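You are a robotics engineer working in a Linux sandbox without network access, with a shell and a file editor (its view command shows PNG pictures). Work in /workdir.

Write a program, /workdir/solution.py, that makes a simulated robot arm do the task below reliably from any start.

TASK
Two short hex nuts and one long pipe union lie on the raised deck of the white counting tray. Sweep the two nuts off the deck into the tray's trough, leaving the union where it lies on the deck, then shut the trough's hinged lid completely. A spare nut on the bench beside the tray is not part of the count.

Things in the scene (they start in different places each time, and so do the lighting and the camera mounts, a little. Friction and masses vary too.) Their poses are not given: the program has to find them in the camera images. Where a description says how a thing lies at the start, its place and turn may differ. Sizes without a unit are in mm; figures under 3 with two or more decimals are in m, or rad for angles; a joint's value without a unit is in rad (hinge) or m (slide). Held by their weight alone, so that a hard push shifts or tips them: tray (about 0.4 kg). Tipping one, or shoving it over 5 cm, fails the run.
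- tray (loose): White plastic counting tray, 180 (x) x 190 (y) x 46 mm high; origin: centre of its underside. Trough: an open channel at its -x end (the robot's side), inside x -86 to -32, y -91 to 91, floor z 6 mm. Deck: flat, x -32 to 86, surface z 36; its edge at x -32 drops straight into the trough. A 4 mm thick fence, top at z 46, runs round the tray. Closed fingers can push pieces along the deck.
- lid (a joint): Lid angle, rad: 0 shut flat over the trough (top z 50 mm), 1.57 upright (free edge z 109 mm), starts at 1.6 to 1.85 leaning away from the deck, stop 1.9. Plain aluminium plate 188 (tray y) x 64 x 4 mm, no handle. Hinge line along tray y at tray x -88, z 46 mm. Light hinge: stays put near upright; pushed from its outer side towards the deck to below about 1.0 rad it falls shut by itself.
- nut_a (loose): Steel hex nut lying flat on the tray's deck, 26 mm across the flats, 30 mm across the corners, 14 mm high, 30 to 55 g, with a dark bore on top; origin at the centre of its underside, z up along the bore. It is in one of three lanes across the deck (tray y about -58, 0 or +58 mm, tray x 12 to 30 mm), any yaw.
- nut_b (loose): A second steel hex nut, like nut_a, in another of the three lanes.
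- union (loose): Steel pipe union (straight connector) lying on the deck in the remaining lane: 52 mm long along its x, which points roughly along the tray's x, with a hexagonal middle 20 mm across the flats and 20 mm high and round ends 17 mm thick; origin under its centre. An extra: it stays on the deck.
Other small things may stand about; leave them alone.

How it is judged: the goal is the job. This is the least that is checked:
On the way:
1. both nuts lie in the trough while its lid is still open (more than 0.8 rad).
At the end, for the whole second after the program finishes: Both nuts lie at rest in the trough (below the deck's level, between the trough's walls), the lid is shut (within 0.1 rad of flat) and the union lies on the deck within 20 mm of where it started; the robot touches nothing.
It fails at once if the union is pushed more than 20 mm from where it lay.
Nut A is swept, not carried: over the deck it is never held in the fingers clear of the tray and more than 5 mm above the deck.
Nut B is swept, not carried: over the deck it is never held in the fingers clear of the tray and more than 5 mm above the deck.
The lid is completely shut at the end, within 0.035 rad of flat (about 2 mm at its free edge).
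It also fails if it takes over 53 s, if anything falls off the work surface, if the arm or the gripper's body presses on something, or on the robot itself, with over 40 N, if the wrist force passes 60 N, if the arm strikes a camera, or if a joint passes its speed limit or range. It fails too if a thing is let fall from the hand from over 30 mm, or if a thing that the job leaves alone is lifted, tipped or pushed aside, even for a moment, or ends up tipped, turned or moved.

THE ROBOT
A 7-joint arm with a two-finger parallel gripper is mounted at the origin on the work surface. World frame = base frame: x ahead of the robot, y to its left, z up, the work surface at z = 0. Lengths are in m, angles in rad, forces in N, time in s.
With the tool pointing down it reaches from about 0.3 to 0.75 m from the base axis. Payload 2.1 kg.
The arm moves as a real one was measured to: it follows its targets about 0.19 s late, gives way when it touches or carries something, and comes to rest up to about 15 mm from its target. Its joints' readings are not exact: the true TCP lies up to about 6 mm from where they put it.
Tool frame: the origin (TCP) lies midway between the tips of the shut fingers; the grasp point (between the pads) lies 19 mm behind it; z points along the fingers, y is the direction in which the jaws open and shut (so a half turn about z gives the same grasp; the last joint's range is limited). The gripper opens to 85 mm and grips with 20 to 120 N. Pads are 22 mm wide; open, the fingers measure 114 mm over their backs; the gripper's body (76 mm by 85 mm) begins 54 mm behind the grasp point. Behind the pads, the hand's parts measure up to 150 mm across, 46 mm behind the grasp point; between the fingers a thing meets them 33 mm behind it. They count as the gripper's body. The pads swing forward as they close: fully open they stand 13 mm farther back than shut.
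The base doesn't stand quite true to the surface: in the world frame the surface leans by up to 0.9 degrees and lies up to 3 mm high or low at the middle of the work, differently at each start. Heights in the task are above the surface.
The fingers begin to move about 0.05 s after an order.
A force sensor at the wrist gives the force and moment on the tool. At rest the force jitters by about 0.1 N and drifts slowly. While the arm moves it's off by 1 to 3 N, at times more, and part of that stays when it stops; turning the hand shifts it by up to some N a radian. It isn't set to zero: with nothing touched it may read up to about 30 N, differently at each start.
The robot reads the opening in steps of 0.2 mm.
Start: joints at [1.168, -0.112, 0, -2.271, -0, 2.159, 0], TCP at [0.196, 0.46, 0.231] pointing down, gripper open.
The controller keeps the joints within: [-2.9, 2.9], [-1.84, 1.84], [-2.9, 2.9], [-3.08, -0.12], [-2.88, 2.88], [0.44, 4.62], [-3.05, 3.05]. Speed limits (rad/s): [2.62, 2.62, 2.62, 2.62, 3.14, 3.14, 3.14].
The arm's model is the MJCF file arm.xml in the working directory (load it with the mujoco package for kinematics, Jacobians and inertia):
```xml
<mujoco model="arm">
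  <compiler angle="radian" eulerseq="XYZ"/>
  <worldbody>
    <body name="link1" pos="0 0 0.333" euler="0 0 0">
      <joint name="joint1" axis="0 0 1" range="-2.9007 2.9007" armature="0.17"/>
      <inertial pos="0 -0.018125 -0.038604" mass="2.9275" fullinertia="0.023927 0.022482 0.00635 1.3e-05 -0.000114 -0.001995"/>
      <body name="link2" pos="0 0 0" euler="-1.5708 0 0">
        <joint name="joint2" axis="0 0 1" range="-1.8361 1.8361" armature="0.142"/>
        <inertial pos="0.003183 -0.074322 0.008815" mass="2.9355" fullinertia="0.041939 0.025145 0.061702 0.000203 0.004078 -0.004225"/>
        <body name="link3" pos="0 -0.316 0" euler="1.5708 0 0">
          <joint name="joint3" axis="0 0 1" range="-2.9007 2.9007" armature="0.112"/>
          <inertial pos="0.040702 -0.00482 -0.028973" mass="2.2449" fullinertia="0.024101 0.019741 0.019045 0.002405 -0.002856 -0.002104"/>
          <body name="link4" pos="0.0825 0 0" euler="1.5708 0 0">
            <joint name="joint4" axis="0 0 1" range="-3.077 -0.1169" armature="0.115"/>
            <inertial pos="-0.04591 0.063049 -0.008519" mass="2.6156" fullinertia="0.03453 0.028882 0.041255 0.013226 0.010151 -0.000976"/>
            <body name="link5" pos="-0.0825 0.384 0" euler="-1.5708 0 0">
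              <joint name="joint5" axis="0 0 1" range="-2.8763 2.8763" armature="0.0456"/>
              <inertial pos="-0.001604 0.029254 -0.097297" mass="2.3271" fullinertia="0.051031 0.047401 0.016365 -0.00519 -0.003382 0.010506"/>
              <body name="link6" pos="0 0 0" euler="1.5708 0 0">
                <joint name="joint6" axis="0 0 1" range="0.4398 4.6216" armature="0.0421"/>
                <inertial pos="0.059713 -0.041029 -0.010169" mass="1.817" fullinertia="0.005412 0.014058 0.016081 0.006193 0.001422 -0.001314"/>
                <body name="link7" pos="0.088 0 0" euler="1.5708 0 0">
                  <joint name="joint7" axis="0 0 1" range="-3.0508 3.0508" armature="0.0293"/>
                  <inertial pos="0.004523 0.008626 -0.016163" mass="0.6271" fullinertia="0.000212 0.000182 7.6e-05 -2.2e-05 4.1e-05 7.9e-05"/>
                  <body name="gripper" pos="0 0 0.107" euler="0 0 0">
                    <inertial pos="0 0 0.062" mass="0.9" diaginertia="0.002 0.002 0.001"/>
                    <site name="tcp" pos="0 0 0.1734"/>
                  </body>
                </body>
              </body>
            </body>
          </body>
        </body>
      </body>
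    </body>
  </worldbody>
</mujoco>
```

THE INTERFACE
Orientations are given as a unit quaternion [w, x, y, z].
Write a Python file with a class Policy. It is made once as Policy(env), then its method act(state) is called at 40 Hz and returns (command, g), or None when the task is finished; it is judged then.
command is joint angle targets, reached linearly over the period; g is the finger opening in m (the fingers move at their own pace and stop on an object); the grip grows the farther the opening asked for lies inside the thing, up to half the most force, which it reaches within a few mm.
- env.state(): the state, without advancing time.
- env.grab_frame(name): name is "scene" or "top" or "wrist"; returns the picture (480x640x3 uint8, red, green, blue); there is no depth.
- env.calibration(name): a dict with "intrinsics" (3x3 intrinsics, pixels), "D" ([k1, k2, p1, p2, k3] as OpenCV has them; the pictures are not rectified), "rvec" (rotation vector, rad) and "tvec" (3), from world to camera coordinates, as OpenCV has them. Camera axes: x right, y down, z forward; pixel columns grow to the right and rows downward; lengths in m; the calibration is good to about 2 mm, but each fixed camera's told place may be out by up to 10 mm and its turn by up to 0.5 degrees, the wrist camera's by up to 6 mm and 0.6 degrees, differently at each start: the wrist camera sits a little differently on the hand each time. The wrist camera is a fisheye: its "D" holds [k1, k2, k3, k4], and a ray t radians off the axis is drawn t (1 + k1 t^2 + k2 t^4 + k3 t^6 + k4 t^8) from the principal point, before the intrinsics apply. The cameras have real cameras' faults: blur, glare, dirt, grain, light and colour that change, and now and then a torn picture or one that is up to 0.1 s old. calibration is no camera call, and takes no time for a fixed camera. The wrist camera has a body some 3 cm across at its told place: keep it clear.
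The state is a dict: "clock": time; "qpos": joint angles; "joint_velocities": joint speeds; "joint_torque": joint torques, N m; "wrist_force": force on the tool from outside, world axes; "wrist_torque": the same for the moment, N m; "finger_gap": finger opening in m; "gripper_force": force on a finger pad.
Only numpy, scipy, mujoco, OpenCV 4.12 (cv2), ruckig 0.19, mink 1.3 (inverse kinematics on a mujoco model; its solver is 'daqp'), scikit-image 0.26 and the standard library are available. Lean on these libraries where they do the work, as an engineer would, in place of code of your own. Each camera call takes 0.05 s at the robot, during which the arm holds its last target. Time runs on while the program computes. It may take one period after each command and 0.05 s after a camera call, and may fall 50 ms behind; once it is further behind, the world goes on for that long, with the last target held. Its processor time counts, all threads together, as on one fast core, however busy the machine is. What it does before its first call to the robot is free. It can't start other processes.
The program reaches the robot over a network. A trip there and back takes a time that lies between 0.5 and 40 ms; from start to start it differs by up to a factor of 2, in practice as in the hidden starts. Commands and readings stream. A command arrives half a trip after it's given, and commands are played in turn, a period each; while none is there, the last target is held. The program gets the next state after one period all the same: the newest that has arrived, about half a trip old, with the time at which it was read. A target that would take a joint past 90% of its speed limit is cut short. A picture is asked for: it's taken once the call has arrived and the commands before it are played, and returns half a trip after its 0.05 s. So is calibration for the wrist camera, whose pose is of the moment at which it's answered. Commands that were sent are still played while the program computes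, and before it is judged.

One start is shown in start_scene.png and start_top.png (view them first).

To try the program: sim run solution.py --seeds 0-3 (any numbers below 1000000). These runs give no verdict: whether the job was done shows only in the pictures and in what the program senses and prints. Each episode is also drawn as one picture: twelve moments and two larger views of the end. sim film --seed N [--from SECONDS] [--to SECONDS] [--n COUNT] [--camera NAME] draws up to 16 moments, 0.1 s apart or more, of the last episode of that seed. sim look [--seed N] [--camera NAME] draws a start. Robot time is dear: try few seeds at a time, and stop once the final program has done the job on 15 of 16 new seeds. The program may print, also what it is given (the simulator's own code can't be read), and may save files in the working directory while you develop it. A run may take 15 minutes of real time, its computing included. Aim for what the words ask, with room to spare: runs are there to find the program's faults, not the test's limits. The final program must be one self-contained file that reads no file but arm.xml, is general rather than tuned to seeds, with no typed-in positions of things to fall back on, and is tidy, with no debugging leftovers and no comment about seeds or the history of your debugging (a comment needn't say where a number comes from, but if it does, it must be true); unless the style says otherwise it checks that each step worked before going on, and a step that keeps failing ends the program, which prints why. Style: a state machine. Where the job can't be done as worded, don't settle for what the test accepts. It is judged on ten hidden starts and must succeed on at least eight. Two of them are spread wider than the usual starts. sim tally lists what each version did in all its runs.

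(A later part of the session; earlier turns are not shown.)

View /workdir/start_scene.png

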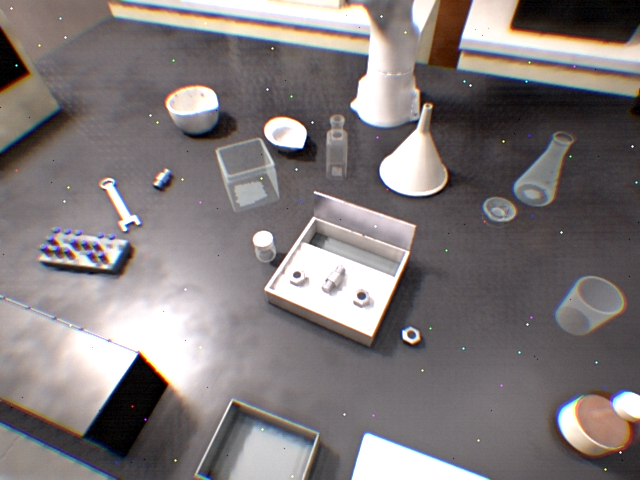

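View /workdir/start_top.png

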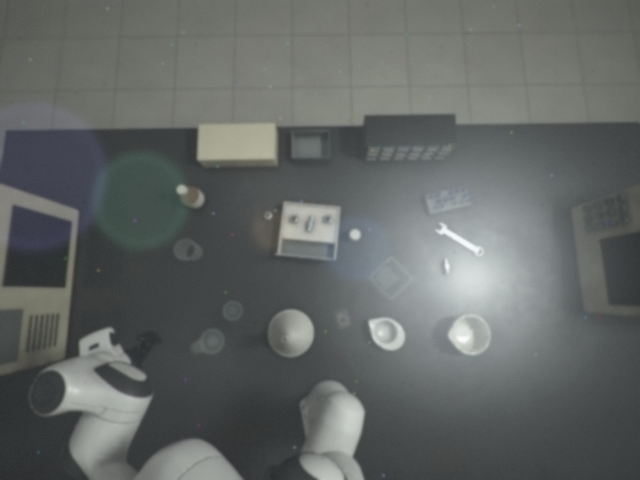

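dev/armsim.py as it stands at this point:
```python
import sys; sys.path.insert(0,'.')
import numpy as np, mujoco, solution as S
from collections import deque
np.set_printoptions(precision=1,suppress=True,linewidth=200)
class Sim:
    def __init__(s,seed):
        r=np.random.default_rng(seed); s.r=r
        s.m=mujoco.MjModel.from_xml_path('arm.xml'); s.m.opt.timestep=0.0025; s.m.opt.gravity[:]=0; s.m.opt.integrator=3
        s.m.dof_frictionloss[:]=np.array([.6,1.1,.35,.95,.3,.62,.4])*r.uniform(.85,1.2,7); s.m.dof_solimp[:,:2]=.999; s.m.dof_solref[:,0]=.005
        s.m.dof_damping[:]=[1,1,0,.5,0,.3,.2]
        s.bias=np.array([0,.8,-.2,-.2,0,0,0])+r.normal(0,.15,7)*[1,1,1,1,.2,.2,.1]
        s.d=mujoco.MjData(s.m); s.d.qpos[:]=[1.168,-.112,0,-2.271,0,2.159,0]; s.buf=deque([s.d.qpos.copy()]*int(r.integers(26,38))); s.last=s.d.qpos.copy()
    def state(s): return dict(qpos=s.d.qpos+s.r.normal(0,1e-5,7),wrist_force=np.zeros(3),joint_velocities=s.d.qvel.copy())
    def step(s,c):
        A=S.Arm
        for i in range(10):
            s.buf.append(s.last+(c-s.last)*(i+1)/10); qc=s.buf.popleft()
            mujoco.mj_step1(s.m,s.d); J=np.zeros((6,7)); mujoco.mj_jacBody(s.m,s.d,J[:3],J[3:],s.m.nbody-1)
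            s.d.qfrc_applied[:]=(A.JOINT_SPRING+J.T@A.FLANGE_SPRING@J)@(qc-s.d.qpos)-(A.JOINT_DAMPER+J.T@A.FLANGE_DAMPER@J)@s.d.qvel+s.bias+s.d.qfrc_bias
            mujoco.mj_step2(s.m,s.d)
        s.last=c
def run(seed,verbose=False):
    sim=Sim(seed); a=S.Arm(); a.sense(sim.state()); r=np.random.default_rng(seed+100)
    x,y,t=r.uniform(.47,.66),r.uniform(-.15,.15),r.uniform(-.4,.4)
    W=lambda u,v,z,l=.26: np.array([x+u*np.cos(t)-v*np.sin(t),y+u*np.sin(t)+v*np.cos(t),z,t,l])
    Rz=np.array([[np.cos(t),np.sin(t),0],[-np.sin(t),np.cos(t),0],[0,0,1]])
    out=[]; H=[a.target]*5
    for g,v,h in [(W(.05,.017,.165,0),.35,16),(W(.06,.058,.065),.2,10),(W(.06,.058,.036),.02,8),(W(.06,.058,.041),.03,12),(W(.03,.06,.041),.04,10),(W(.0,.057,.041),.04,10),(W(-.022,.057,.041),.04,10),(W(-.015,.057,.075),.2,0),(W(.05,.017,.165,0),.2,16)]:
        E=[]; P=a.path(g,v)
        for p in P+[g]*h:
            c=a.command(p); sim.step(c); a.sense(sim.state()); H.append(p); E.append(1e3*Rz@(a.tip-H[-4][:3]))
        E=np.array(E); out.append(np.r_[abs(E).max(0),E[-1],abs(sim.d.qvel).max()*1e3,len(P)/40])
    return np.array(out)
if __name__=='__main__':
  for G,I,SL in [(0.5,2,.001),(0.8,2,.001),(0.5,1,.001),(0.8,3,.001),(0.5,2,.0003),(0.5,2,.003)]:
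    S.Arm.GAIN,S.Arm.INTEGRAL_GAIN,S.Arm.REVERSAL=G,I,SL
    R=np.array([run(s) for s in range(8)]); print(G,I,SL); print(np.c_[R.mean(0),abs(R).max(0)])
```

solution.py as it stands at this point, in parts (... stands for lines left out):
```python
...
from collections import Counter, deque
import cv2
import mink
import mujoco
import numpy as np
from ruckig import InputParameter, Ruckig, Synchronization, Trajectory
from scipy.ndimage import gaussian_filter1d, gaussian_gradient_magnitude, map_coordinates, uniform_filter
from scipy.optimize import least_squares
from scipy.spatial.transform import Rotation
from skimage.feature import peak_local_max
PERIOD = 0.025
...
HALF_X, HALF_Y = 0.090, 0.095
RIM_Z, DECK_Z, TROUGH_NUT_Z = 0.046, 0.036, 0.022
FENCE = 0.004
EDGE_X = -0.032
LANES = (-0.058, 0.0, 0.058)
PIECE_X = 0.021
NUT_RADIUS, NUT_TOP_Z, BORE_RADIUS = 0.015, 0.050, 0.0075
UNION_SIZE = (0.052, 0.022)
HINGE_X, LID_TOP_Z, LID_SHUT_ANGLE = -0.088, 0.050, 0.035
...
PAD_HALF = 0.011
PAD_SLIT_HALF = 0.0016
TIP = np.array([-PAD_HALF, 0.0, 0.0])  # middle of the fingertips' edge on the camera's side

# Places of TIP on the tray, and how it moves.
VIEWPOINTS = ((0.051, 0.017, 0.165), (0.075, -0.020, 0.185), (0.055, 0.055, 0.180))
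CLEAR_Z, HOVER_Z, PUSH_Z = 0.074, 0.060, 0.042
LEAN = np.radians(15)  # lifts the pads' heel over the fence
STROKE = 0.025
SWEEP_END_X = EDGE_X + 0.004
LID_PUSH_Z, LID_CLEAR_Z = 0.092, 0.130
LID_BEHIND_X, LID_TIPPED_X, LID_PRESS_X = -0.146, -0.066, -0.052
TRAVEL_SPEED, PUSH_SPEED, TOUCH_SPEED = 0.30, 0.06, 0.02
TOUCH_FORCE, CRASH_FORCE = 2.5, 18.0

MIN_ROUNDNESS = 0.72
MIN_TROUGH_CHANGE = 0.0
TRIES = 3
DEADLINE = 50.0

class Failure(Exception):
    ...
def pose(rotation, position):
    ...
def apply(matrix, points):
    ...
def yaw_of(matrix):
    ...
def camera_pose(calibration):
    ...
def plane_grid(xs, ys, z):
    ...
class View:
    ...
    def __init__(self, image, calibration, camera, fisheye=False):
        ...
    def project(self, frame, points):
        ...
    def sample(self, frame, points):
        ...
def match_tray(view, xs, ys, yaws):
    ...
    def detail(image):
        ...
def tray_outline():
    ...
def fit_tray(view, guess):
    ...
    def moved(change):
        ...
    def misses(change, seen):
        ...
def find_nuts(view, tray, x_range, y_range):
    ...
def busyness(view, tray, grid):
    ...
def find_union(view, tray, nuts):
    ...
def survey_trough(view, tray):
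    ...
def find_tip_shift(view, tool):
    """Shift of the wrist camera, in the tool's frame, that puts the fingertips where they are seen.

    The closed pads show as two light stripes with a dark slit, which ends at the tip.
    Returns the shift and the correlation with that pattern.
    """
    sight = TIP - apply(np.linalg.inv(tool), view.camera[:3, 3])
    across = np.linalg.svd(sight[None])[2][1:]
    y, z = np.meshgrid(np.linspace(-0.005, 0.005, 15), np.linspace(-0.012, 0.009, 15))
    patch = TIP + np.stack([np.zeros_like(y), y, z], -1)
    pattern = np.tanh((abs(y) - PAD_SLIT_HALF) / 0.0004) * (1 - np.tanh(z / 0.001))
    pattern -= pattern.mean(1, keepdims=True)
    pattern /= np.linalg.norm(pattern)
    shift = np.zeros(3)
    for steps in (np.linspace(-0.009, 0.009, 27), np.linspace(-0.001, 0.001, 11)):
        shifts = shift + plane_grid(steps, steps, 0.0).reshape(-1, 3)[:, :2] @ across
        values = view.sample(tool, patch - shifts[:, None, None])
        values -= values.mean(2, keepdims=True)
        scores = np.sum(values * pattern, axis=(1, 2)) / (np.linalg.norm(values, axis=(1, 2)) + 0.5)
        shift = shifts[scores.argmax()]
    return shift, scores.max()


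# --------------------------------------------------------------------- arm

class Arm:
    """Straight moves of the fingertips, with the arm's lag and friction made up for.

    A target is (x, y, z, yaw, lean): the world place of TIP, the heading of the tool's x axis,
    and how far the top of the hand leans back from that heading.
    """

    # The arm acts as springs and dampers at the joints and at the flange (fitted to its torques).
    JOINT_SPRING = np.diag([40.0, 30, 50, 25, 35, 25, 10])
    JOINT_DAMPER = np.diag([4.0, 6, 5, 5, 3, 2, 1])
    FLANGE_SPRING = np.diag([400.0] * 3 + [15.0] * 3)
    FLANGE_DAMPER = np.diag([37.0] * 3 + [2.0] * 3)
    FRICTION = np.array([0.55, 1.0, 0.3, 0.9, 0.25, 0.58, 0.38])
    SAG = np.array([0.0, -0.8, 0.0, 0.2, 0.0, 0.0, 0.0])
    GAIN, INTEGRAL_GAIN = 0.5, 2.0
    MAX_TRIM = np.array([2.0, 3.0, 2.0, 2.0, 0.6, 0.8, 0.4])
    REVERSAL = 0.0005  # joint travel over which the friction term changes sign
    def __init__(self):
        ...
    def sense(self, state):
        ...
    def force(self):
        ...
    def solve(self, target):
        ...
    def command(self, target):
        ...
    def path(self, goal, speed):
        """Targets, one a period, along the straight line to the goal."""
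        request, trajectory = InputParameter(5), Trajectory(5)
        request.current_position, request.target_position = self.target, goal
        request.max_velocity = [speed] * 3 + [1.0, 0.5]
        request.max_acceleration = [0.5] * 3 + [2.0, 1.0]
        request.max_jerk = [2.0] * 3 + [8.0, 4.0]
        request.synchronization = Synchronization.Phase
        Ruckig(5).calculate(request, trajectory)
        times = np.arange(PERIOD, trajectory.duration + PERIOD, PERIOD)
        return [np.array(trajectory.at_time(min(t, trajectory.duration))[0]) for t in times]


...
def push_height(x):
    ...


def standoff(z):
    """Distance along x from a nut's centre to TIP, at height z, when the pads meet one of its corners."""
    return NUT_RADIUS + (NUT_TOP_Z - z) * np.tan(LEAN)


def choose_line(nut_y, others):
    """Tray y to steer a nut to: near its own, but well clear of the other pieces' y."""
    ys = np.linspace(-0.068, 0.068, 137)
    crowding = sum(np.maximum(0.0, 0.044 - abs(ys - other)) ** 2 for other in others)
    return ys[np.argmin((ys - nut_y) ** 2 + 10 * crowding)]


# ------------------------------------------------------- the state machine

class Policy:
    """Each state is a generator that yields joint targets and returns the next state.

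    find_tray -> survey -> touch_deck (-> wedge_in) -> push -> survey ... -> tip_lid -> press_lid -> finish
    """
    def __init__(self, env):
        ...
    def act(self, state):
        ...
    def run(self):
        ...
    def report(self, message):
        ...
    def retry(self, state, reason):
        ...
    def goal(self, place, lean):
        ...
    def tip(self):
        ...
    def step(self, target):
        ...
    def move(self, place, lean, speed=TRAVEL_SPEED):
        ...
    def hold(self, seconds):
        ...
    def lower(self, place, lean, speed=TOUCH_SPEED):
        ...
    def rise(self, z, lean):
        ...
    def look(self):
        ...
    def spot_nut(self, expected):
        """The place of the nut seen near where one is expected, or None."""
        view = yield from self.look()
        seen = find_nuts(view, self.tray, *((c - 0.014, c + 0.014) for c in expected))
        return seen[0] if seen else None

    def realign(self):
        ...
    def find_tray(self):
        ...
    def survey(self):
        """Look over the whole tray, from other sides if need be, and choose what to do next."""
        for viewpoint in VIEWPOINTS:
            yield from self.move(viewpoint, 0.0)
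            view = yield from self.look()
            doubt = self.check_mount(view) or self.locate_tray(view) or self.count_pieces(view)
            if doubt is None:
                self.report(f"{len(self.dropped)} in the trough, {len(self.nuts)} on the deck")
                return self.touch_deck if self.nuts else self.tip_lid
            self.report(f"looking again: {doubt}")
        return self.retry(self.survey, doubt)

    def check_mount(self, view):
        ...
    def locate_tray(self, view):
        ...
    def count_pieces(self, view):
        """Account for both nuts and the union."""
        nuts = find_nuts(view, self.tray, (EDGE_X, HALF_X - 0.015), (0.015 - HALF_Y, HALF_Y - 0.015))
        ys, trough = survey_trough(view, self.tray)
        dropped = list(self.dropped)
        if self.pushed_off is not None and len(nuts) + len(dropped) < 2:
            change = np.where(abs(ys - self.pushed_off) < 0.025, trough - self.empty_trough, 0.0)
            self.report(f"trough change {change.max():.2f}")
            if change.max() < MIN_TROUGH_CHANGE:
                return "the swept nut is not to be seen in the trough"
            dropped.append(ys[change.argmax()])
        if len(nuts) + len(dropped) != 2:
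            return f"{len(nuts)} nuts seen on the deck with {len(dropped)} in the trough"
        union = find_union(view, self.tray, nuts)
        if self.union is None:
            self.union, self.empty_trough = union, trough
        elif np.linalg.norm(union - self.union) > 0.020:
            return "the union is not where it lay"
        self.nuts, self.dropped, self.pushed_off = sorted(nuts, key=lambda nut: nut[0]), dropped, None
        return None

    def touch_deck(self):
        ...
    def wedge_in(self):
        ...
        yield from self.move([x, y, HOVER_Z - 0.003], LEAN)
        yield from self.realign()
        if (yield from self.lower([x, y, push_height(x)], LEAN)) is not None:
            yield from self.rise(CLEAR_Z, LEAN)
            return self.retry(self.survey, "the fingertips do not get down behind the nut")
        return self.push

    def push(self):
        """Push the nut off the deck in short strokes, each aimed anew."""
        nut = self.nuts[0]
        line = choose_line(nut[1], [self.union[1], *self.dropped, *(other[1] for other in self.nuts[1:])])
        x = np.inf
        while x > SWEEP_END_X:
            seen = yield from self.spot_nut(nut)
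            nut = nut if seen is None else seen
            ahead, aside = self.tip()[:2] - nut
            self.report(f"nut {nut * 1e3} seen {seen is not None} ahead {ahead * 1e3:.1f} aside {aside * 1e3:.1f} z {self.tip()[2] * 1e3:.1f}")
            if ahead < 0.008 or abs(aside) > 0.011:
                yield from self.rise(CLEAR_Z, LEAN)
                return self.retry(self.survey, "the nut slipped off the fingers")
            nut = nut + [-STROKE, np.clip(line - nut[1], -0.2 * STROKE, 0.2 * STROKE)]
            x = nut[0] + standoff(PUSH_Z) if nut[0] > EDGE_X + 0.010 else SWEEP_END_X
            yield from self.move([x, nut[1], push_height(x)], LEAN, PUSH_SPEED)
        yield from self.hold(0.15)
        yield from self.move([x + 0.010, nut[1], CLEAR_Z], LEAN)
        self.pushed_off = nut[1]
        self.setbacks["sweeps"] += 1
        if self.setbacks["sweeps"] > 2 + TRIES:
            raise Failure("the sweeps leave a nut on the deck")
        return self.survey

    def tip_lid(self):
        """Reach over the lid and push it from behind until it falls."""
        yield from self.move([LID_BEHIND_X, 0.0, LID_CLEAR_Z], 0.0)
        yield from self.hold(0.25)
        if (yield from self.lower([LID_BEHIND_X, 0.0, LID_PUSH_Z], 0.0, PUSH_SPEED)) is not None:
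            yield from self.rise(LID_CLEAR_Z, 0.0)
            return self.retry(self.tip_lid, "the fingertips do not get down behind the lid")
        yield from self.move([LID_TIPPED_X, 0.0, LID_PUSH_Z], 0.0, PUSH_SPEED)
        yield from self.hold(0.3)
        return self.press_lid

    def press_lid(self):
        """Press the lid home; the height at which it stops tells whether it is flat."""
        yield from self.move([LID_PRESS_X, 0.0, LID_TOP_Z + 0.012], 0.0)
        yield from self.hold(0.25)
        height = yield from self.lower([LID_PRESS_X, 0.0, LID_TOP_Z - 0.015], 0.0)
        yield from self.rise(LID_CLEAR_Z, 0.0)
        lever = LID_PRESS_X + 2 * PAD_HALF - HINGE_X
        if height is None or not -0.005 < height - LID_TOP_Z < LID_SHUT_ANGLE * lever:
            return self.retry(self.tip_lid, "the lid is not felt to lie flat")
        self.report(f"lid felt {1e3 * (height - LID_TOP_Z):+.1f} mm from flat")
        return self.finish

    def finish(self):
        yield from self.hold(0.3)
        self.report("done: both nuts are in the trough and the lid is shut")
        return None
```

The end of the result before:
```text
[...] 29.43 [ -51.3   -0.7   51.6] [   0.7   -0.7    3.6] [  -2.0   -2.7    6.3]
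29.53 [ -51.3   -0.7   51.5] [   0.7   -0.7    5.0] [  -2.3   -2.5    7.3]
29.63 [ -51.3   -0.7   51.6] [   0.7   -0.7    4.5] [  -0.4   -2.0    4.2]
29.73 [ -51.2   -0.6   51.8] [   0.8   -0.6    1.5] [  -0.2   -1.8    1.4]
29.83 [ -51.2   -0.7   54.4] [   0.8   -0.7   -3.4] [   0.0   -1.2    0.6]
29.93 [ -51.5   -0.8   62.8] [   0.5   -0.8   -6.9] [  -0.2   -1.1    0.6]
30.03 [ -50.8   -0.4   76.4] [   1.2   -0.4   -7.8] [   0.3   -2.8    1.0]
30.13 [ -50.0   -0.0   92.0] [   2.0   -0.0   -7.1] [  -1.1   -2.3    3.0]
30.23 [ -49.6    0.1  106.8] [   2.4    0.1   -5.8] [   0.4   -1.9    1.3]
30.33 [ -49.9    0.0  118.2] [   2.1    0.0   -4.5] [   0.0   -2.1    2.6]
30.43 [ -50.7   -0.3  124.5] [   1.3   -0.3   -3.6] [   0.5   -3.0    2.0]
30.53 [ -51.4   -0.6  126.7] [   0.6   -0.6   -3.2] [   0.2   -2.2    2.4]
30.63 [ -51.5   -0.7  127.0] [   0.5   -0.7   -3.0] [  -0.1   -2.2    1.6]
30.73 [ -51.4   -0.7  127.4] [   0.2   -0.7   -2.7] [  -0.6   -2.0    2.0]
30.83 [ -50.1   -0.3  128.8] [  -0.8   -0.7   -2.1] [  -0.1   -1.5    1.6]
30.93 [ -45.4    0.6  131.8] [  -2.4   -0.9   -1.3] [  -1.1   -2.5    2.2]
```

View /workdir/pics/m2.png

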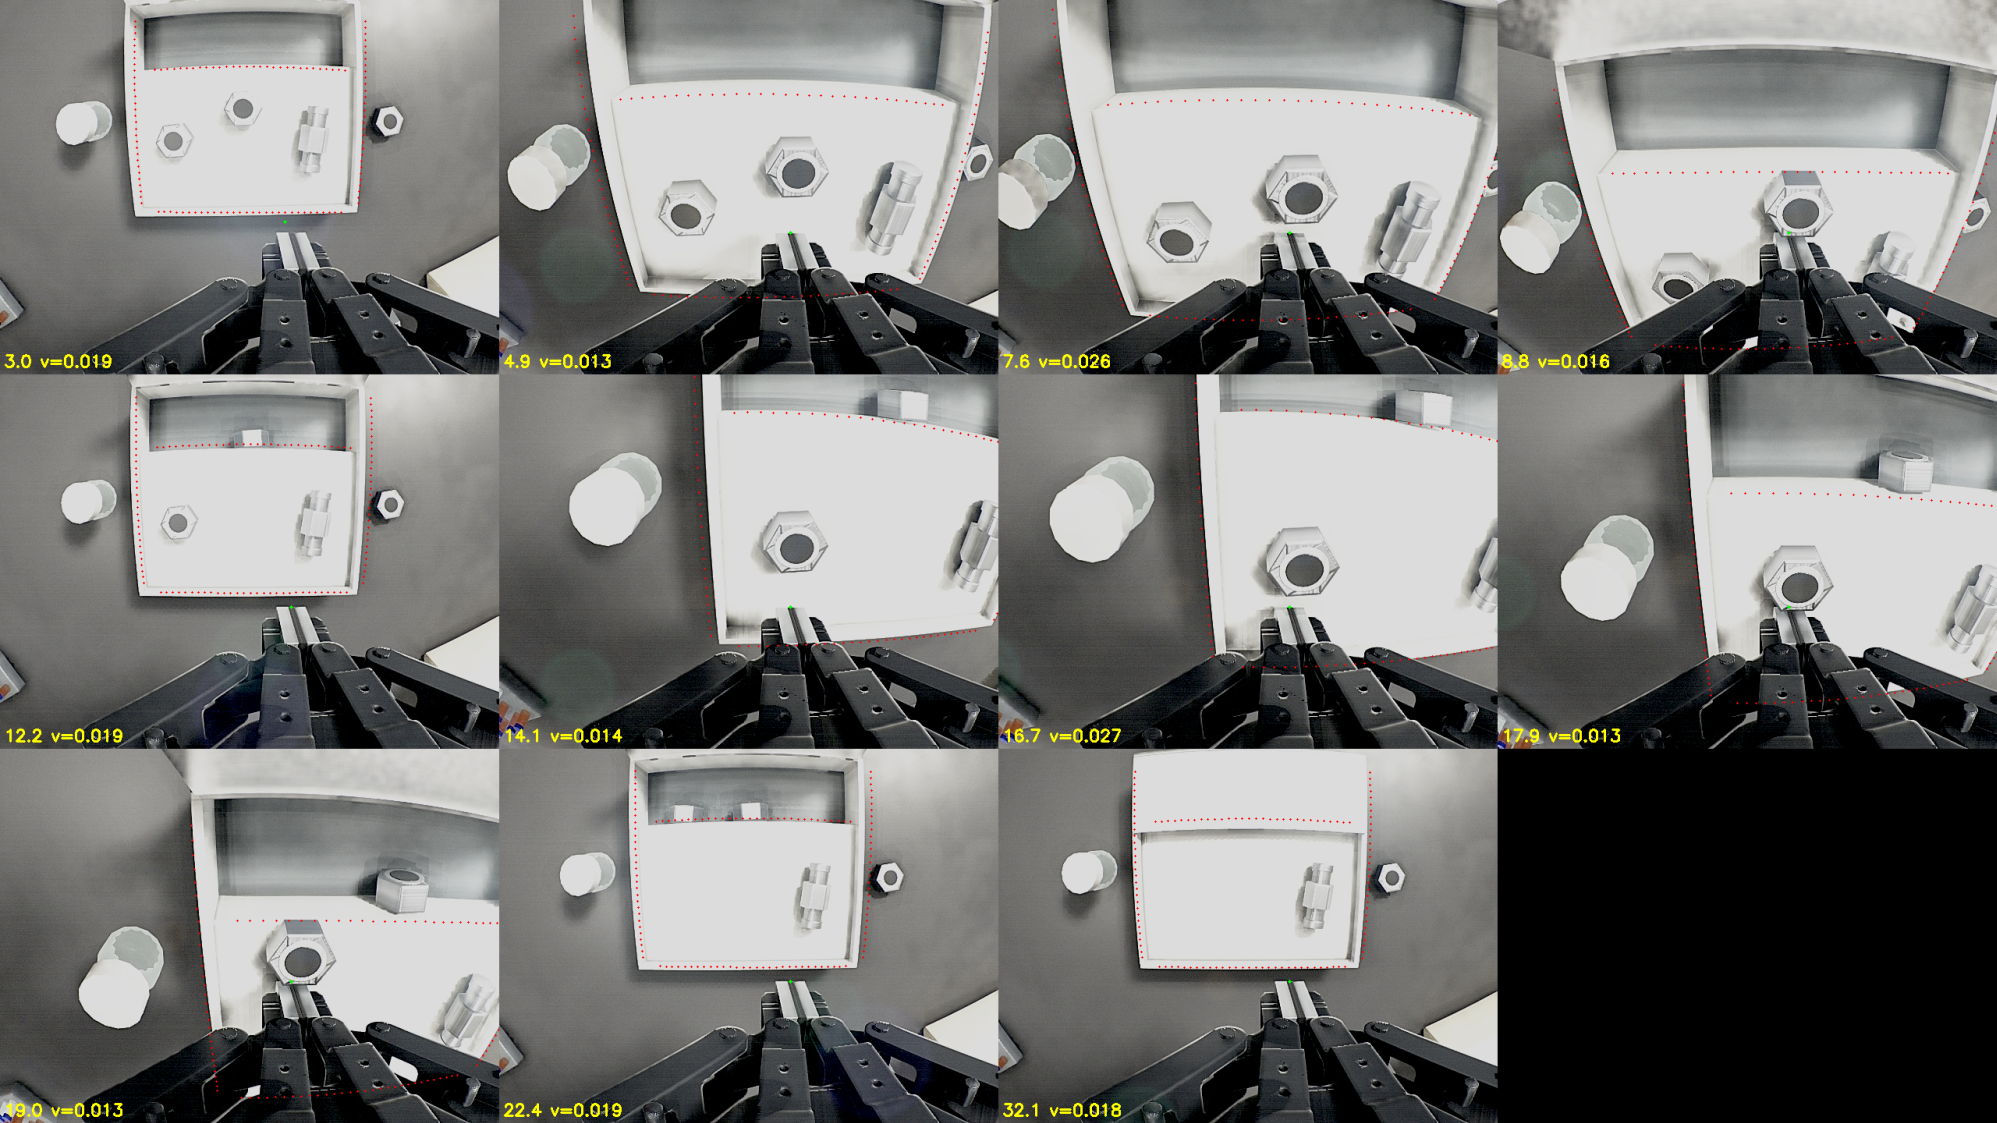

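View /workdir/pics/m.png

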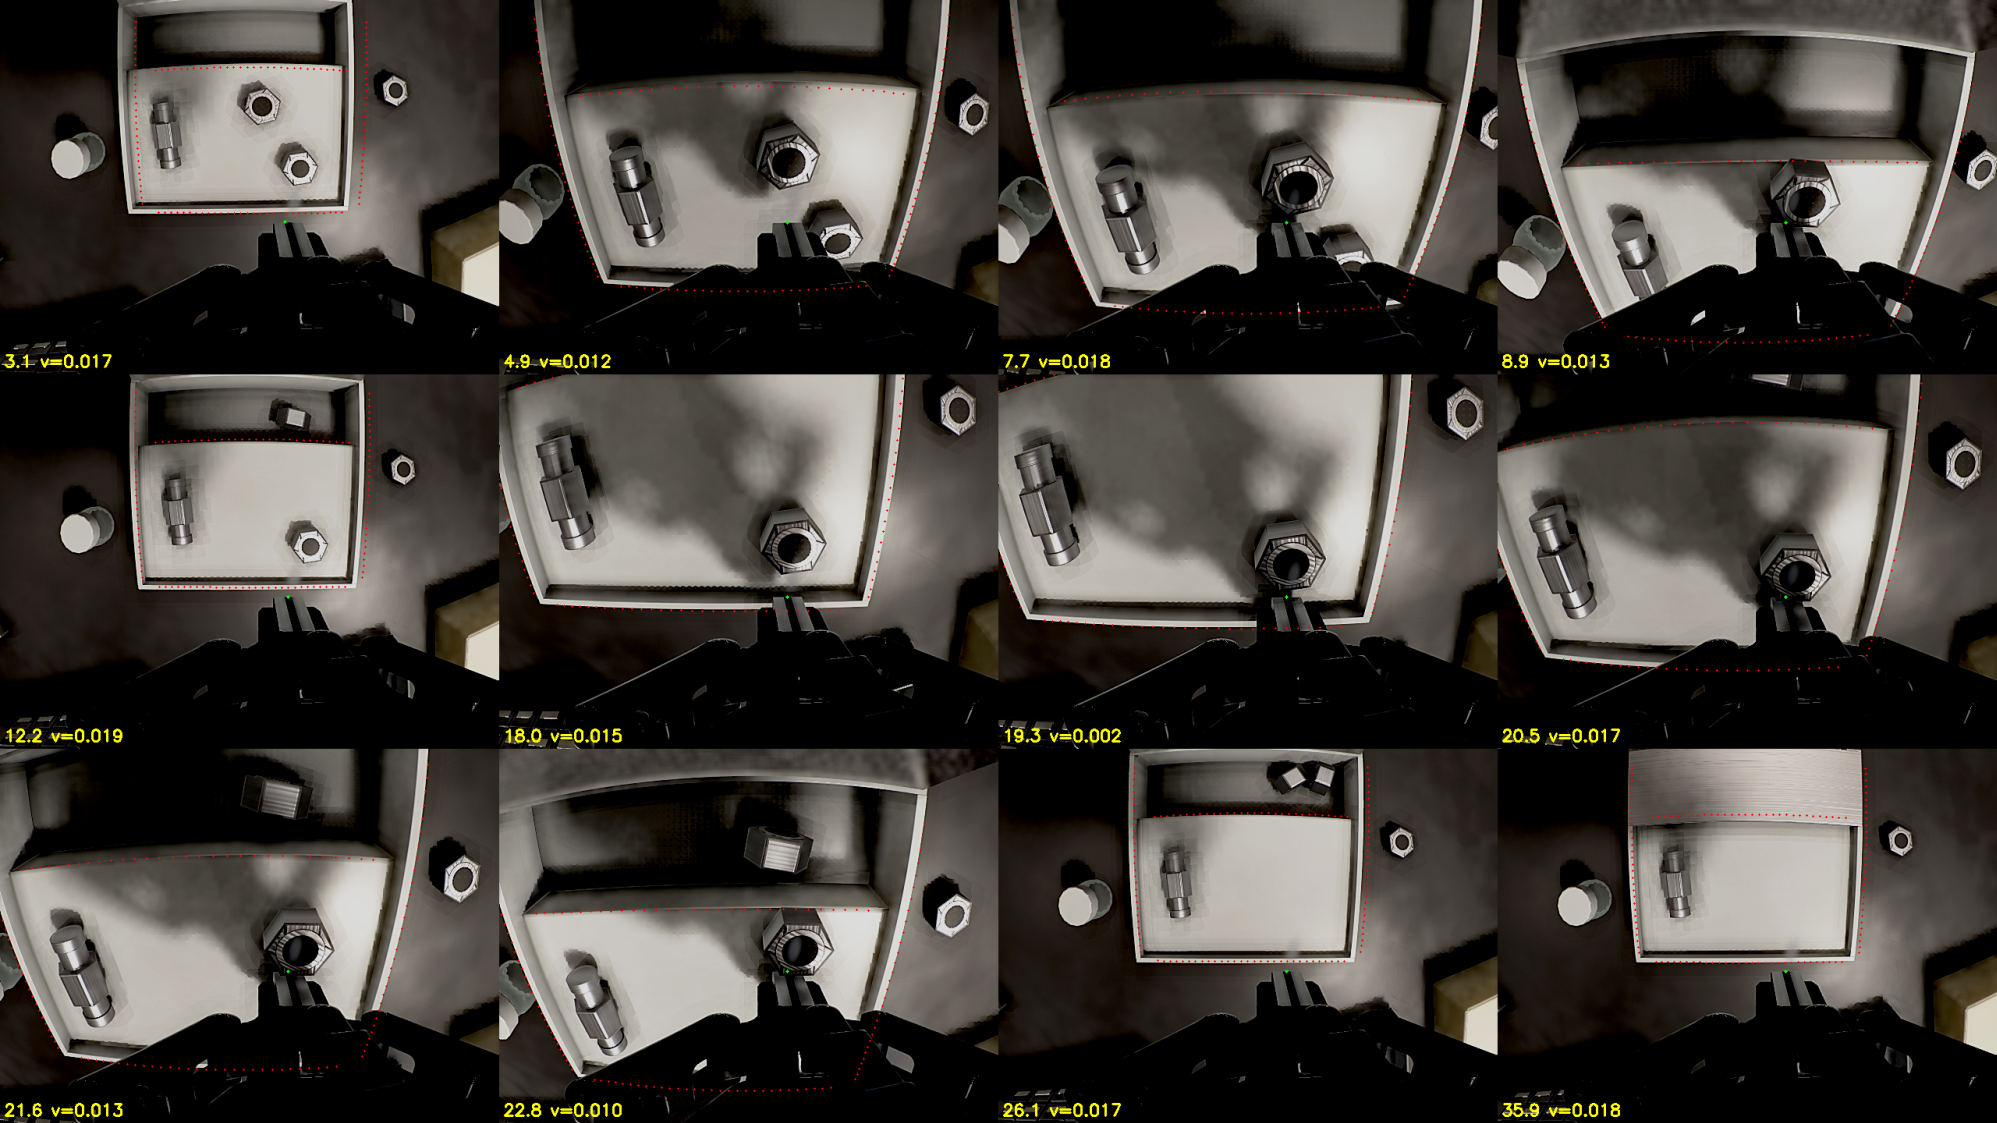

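```bash
cd /workdir; cat > dev/drop.py <<'E'
import mujoco, numpy as np, sys
from multiprocessing import Pool
V=' '.join(f'{.015*np.cos(a)} {.015*np.sin(a)} {z}' for z in (0,.014) for a in np.arange(6)*np.pi/3)
def run(args):
    v,end,seed=args; r=np.random.default_rng(seed); mu=r.uniform(.2,.7); yaw=r.choice([np.pi/6,np.pi/6,r.uniform(0,1.05)]); off=r.normal(0,.002)
    m=mujoco.MjModel.from_xml_string(f'''<mujoco><compiler angle="radian"/><option timestep="0.001" cone="elliptic" impratio="5" integrator="implicitfast"/><default><geom friction="{mu}" solref="0.005 1"/></default><asset><mesh name="n" vertex="{V}"/></asset><worldbody>
<geom type="box" size=".09 .095 .003" pos="0 0 .003"/><geom type="box" size=".059 .091 .015" pos=".027 0 .021"/><geom type="box" size=".002 .095 .023" pos="-.088 0 .023"/>
<body pos="-.008 0 .036" euler="0 0 {yaw}"><freejoint/><geom type="mesh" mesh="n" mass=".04"/></body>
<body pos=".010 {off} .042" euler="0 -.262 0"><joint type="slide" axis="-.966 0 .259" damping="2000" /><geom type="box" size=".011 .007 .018" pos=".011 0 .018" mass="3" friction=".8" priority="1"/></body></worldbody></mujoco>''')
    d=mujoco.MjData(m)
    for i in range(int((.04/v+1.2)/.001)):
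        rem=max(.010-d.qpos[7]-end,0); d.qfrc_applied[6]=2000*min(v,np.sqrt(2*.5*rem)); mujoco.mj_step(m,d)
    return d.xpos[1][0]*1e3, d.xmat[1][8], d.xipos[1][0]*1e3
if __name__=='__main__':
  with Pool(4) as p:
    for v,end in [(.02,-.028),(.04,-.028),(.06,-.028),(.08,-.028),(.10,-.030),(.12,-.034),(.15,-.04)]:
        R=np.array(p.map(run,[(v,end,s) for s in range(80)]))
        print(v,end,'origin>-34: %.2f  >-32.5: %.2f standing %.2f upright %.2f flipped %.2f leaning %.2f mean x %.0f'%((R[:,0]>-34).mean(),(R[:,0]>-32.5).mean(),(abs(R[:,1])<.1).mean(),(R[:,1]>.98).mean(),(R[:,1]<-.98).mean(),((abs(R[:,1])>.1)&(abs(R[:,1])<.98)).mean(),R[:,2].mean()))
E
python dev/drop.py
cat > dev/fr.py <<'E'
import sys; sys.path.insert(0,'.')
import pickle,numpy as np,mujoco,solution as S
np.set_printoptions(precision=2,suppress=True,linewidth=200)
m=mujoco.MjModel.from_xml_path('arm.xml'); d=mujoco.MjData(m)
for n in (1318,842,785,787):
  L=pickle.load(open(f'data/r_{n}.pkl','rb'))['log']
  t=np.array([l[0]['clock'] for l in L]); q=np.array([l[0]['qpos'] for l in L]); v=np.array([l[0]['joint_velocities'] for l in L]); tau=np.array([l[0]['joint_torque'] for l in L]); qc=np.array([l[1] for l in L])
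  a=np.gradient(v,t,axis=0); A=S.Arm; out=[]
  best=[]
  for lag in (0.05,0.075,0.1,0.125):
    e=np.stack([np.interp(t-lag,t,qc[:,j]) for j in range(7)],1)-q; F=[];res=[]
    for i in range(len(L)):
      d.qpos[:]=q[i]; d.qvel[:]=v[i]; mujoco.mj_forward(m,d); J=np.zeros((6,7)); mujoco.mj_jacBody(m,d,J[:3],J[3:],m.nbody-1); Ma=np.zeros(7); mujoco.mj_mulM(m,d,Ma,a[i])
      u=(A.JOINT_SPRING+J.T@A.FLANGE_SPRING@J)@e[i]-(A.JOINT_DAMPER+J.T@A.FLANGE_DAMPER@J)@v[i]; F.append(u-Ma); res.append(u-(tau[i]-d.qfrc_bias))
    best.append((np.std(res,0).mean(),lag,np.array(F)))
  s,lag,F=min(best,key=lambda b:b[0]); print(n,lag,round(s,3))
  for lo,hi in ((.005,.03),(.03,.1),(.1,.4)):
    P=np.array([[np.median(F[(sg*v[:,j]>lo)&(sg*v[:,j]<hi)&(t>3),j]) if ((sg*v[:,j]>lo)&(sg*v[:,j]<hi)&(t>3)).sum()>3 else np.nan for j in range(7)] for sg in (1,-1)])
    print('  ',lo,'fric',(P[0]-P[1])/2,'bias',P.mean(0))
E
python dev/fr.py
```

```text
0.02 -0.028 origin>-34: 0.45  >-32.5: 0.38 standing 0.53 upright 0.00 flipped 0.46 leaning 0.01 mean x -49
0.04 -0.028 origin>-34: 0.31  >-32.5: 0.24 standing 0.38 upright 0.00 flipped 0.62 leaning 0.00 mean x -52
0.06 -0.028 origin>-34: 0.38  >-32.5: 0.20 standing 0.68 upright 0.00 flipped 0.33 leaning 0.00 mean x -48
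0.08 -0.028 origin>-34: 0.03  >-32.5: 0.01 standing 0.64 upright 0.00 flipped 0.36 leaning 0.00 mean x -53
0.1 -0.03 origin>-34: 0.01  >-32.5: 0.01 standing 0.44 upright 0.00 flipped 0.56 leaning 0.00 mean x -59
0.12 -0.034 origin>-34: 0.01  >-32.5: 0.01 standing 0.16 upright 0.00 flipped 0.84 leaning 0.00 mean x -67
0.15 -0.04 origin>-34: 0.01  >-32.5: 0.00 standing 0.16 upright 0.00 flipped 0.84 leaning 0.00 mean x -67
1318 0.125 0.135
   0.005 fric [0.77 1.11 0.62 0.93 1.2  0.66 0.41] bias [ 0.13 -0.75  0.17  0.16 -0.03  0.09  0.05]
   0.03 fric [0.79 1.22  nan 0.89 1.22 0.67 0.42] bias [ 0.14 -0.79   nan  0.2  -0.01  0.1   0.05]
   0.1 fric [0.5  1.33  nan 0.96 1.23 0.68 0.43] bias [ 0.26 -0.72   nan  0.09 -0.02  0.05  0.05]
842 0.1 0.201
   0.005 fric [0.84 1.24 0.62 0.95 1.22 0.64 0.41] bias [ 0.15 -0.81  0.26  0.18 -0.01  0.12  0.06]
   0.03 fric [0.88 1.34  nan 1.   1.24 0.67 0.42] bias [ 0.12 -0.82   nan  0.21 -0.01  0.1   0.05]
   0.1 fric [0.94 1.43  nan 1.18 1.33 0.68 0.44] bias [ 0.08 -0.79   nan  0.18 -0.03  0.06  0.05]
785 0.1 0.195
   0.005 fric [0.82 1.23 0.62 0.95 1.22 0.63 0.41] bias [ 0.21 -0.81  0.29  0.18 -0.01  0.12  0.06]
   0.03 fric [0.89 1.33  nan 0.99 1.24 0.67 0.42] bias [ 0.2  -0.8    nan  0.19 -0.01  0.09  0.05]
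   0.1 fric [0.97 1.41  nan 1.18 1.3  0.68 0.44] bias [ 0.13 -0.77   nan  0.16 -0.02  0.06  0.05]
787 0.125 0.152
   0.005 fric [0.78 1.15 0.63 0.94 1.19 0.65 0.4 ] bias [ 0.03 -0.74  0.09  0.15 -0.06  0.02  0.05]
   0.03 fric [0.75 1.23  nan 0.91 1.19 0.66 0.4 ] bias [-0.02 -0.75   nan  0.16 -0.06  0.03  0.05]
   0.1 fric [0.48 1.33  nan 0.96 1.21 0.66 0.43] bias [ 0.21 -0.68   nan  0.06 -0.07 -0.01  0.06]
```

```bash
cd /workdir; python - <<'E'
s=open('solution.py').read()
def rep(a,b):
    global s
    assert s.count(a)==1,(s.count(a),a)
    s=s.replace(a,b)
rep("[4.0, 6, 5, 5, 3, 2, 1]","[4.8, 6.8, 5, 5.5, 3.2, 2.1, 1.1]")
rep("[0.55, 1.0, 0.3, 0.9, 0.25, 0.58, 0.38]","[0.76, 1.14, 0.3, 0.92, 1.12, 0.63, 0.39]")
rep("[0.0, -0.8, 0.0, 0.2, 0.0, 0.0, 0.0]","[0.1, -0.78, 0.15, 0.17, 0.0, 0.08, 0.05]")
rep("[0.5] * 3 + [2.0, 1.0]","[0.6] * 3 + [2.0, 1.2]")
rep("[2.0] * 3 + [8.0, 4.0]","[4.0] * 3 + [10.0, 6.0]")
rep('''STROKE = 0.025
SWEEP_END_X = EDGE_X + 0.004
''','''STROKE, MAX_SLOPE = 0.028, 0.33  # length of a stroke, and its greatest sideways share
LAST_STROKE_X = -0.002  # the nut's x before the last stroke
SWEEP_END_X = EDGE_X + 0.002
''')
rep('''LID_BEHIND_X, LID_TIPPED_X, LID_PRESS_X = -0.146, -0.066, -0.052
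''','''LID_BEHIND_X, LID_TIPPED_X, LID_PRESS_X, BESIDE_LID_X = -0.146, -0.066, -0.052, -0.013
''')
rep('''TOUCH_FORCE, CRASH''','''LAST_STROKE_SPEED = 0.10  # brisk enough for the nut to land clear of the deck's wall
TOUCH_FORCE, CRASH''')
a=s.index('def choose_line('); b=s.index('# ------------------------------------------------------- the state machine')
s=s[:a]+'''def sweep_order(nuts):
    """The nut nearest the trough goes first, unless the other lies where the fingers must come down."""
    nuts = sorted(nuts, key=lambda nut: nut[0])
    if len(nuts) == 2:
        behind, aside = abs(nuts[1] - nuts[0])
        if behind < 2 * (NUT_RADIUS + PAD_HALF) + 0.012 and aside < NUT_RADIUS + 0.010:
            nuts.reverse()
    return nuts


def choose_drop(nut, others):
    """Tray y at which a nut is to go over the edge: near its own, but well clear of the others' y."""
    reach = MAX_SLOPE * (nut[0] - EDGE_X)
    ys = np.clip(nut[1] + np.linspace(-reach, reach, 61), -0.068, 0.068)
    crowding = sum(np.maximum(0.0, 0.048 - abs(ys - other)) ** 2 for other in others)
    return ys[np.argmin((ys - nut[1]) ** 2 + 10 * crowding)]


'''+s[b:]
rep("sorted(nuts, key=lambda nut: nut[0]), dropped, None","sweep_order(nuts), dropped, None")
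rep("        return seen[0] if seen else None\n","        return min(seen, key=lambda nut: np.linalg.norm(nut - expected), default=None)\n")
a=s.index('    def push('); b=s.index('    def tip_lid(')
s=s[:a]+'''    def push(self):
        """Push the nut off the deck in short strokes, each aimed anew."""
        nut = self.nuts[0]
        drop_y = choose_drop(nut, [self.union[1], *self.dropped, *(other[1] for other in self.nuts[1:])])
        last = False
        while not last:
            seen = yield from self.spot_nut(nut)
            nut = nut if seen is None else seen
            tip = self.tip()
            self.report(f"nut {nut * 1e3} seen {seen is not None} offset {(tip[:2] - nut) * 1e3} z {tip[2] * 1e3:.1f} drop {drop_y * 1e3:.0f}")
            if tip[0] - nut[0] < NUT_RADIUS / 2:
                yield from self.rise(CLEAR_Z, LEAN)
                return self.retry(self.survey, "the nut slipped off the fingers")

            slope = np.clip((drop_y - nut[1]) / (nut[0] - EDGE_X), -MAX_SLOPE, MAX_SLOPE)
            contact = nut + [standoff(PUSH_Z), -slope * NUT_RADIUS / 2]
            if abs(tip[1] - contact[1]) > 0.003:
                x = max(tip[0], contact[0] + 0.002)
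                yield from self.move([x, contact[1], push_height(x)], LEAN, PUSH_SPEED)

            run = nut[0] - LAST_STROKE_X
            last = run < 0.010
            length = contact[0] - SWEEP_END_X if last else run / np.ceil(run / STROKE)
            stroke = length * np.array([-1.0, slope])
            x, y = contact + stroke
            yield from self.move([x, y, push_height(x)], LEAN, LAST_STROKE_SPEED if last else PUSH_SPEED)
            nut = nut + stroke
        yield from self.move([x + 0.010, y, CLEAR_Z], LEAN)
        self.pushed_off = nut[1]
        return self.survey

'''+s[b:]
a=s.index('    def press_lid('); b=s.index('    def finish(')
s=s[:a]+'''    def press_lid(self):
        """Press the lid home, and tell from its height above the deck whether it is flat."""
        y = -np.copysign(0.050, self.union[1])
        heights = []
        for x, z in ((LID_PRESS_X, LID_TOP_Z), (BESIDE_LID_X, DECK_Z)):
            yield from self.move([x, y, HOVER_Z], 0.0)
            yield from self.hold(0.15)
            heights.append((yield from self.lower([x, y, z - 0.015], 0.0)))
            yield from self.rise(HOVER_Z + 0.003, 0.0)
        if None not in heights:
            angle = (heights[0] - heights[1] - (LID_TOP_Z - DECK_Z)) / (LID_PRESS_X + 2 * PAD_HALF - HINGE_X)
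            self.report(f"lid felt {angle:+.3f} rad from flat")
            if abs(angle) < LID_SHUT_ANGLE:
                return self.finish
        yield from self.rise(LID_CLEAR_Z + 0.010, 0.0)
        return self.retry(self.tip_lid, "the lid is not felt to lie flat")

'''+s[b:]
rep('''    def finish(self):
        yield from self.hold(0.3)
''','''    def finish(self):
        yield from self.rise(LID_PUSH_Z, 0.0)
        yield from self.hold(0.2)
''')
rep('''                self.report(f"{len(self.dropped)} in the trough, {len(self.nuts)} on the deck")
                return self.touch_deck if self.nuts else self.tip_lid
''','''                self.report(f"{len(self.dropped)} in the trough, {len(self.nuts)} on the deck")
                if swept and len(self.dropped) == before:
                    return self.retry(self.touch_deck, "the sweep left the nut on the deck")
                return self.touch_deck if self.nuts else self.tip_lid
''')
rep('''        for viewpoint in VIEWPOINTS:
''','''        swept, before = self.pushed_off is not None, len(self.dropped)
        for viewpoint in VIEWPOINTS:
''')
open('solution.py','w').write(s)
E
sed -i 's/\[.6,1.1,.35,.95,.3,.62,.4\])\*r.uniform(.85,1.2,7)/[.8,1.17,.62,.94,1.2,.65,.41])*r.uniform(.93,1.08,7)/; s/s.m.dof_damping\[:\]=\[1,1,0,.5,0,.3,.2\]/s.m.dof_damping[:]=0/; s/for G,I,SL in \[.*\]:/for G,I,SL in [(0.5,2,.0005)]:/' dev/armsim.py; python dev/armsim.py
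cat > dev/tr.py <<'E'
import sys; sys.path.insert(0,'.')
import pickle,cv2,numpy as np,glob, solution as S
np.set_printoptions(precision=2,suppress=True,linewidth=220)
a=S.Arm()
for f in sorted(glob.glob('data/r_*.pkl')):
    D=pickle.load(open(f,'rb')); base=None; print(f); mount=D['shots'][2]['mount']
    for s in D['shots'][:-1]:
        if s['cam']!='wrist' or s['target'][4]!=0: continue
        a.sense(s['st']); v=S.View(s['im'],s['c'],a.tool@mount,True); k=np.arange(-.044,.045,.002); T=s['tray']
        G,_=S.match_tray(v,T[0,3]+k,T[1,3]+k,S.yaw_of(T)+np.radians(np.arange(-8,9,2))); F=S.fit_tray(v,G)
        if F is None: print(None); continue
        ys,t=S.survey_trough(v,F)
        if base is None: base=t; print('  base',t[::16])
        else: print('  diff',(t-base)[::16])
E
python dev/tr.py
```

```text
0.5 2 0.0005
[[ 3.7  3.2  1.8  0.5  0.3  0.   1.8  2.2  7.4  7.6  2.8  1.4  0.6  0.5  4.4  2.4]
 [ 1.8  1.1  2.  -0.4  0.   0.2  2.1  1.2  2.4  1.8  3.   0.7  0.3  0.5  5.4  1.2]
 [ 0.9  0.5  1.1  0.2 -0.1  0.4  1.1  1.6  1.3  0.9  1.7  0.3  0.6  1.   1.7  1.6]
 [ 0.7  0.5  0.8 -0.1 -0.2 -0.3  1.9  0.4  0.9  0.8  1.2  0.6  0.8  0.6  4.1  0.3]
 [ 0.7  0.7  0.3 -0.3  0.   0.1  0.3  0.9  1.3  1.1  0.5  0.7  0.1  0.1  1.   1. ]
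 [ 0.8  0.3  0.1  0.   0.   0.1  0.1  0.9  1.3  0.8  0.1  0.4  0.2  0.1  0.6  1. ]
 [ 0.9  0.1  0.1  0.1 -0.   0.1  0.1  0.7  1.4  0.2  0.1  0.4  0.2  0.1  0.3  0.8]
 [ 0.9  0.3  2.   0.8  0.   1.3 21.7  0.7  1.3  0.6  2.7  1.2  0.5  1.6 45.   0.7]
 [ 1.6  1.1  2.2  0.6 -0.1 -0.6  1.5  1.2  3.   1.6  3.4  0.8  0.4  0.9  2.8  1.2]]
data/r_1318.pkl
  base [0.16 0.2  0.2  0.11 0.1  0.11 0.12 0.12 0.13 0.13 0.13 0.13 0.13 0.14 0.14 0.16 0.17 0.18 0.28 0.28]
data/r_4753.pkl
  base [0.25 0.32 0.28 0.18 0.18 0.19 0.22 0.23 0.24 0.23 0.25 0.26 0.27 0.25 0.22 0.18 0.16 0.15 0.24 0.23]
data/r_785.pkl
  base [0.13 0.21 0.25 0.2  0.17 0.17 0.16 0.15 0.14 0.12 0.11 0.11 0.11 0.12 0.12 0.11 0.11 0.11 0.15 0.17]
data/r_787.pkl
  base [0.2  0.23 0.2  0.1  0.1  0.09 0.09 0.09 0.08 0.08 0.08 0.07 0.06 0.06 0.05 0.06 0.08 0.12 0.17 0.15]
data/r_842.pkl
  base [0.05 0.14 0.19 0.2  0.21 0.22 0.23 0.25 0.27 0.27 0.27 0.28 0.28 0.29 0.29 0.29 0.28 0.28 0.38 0.36]
```

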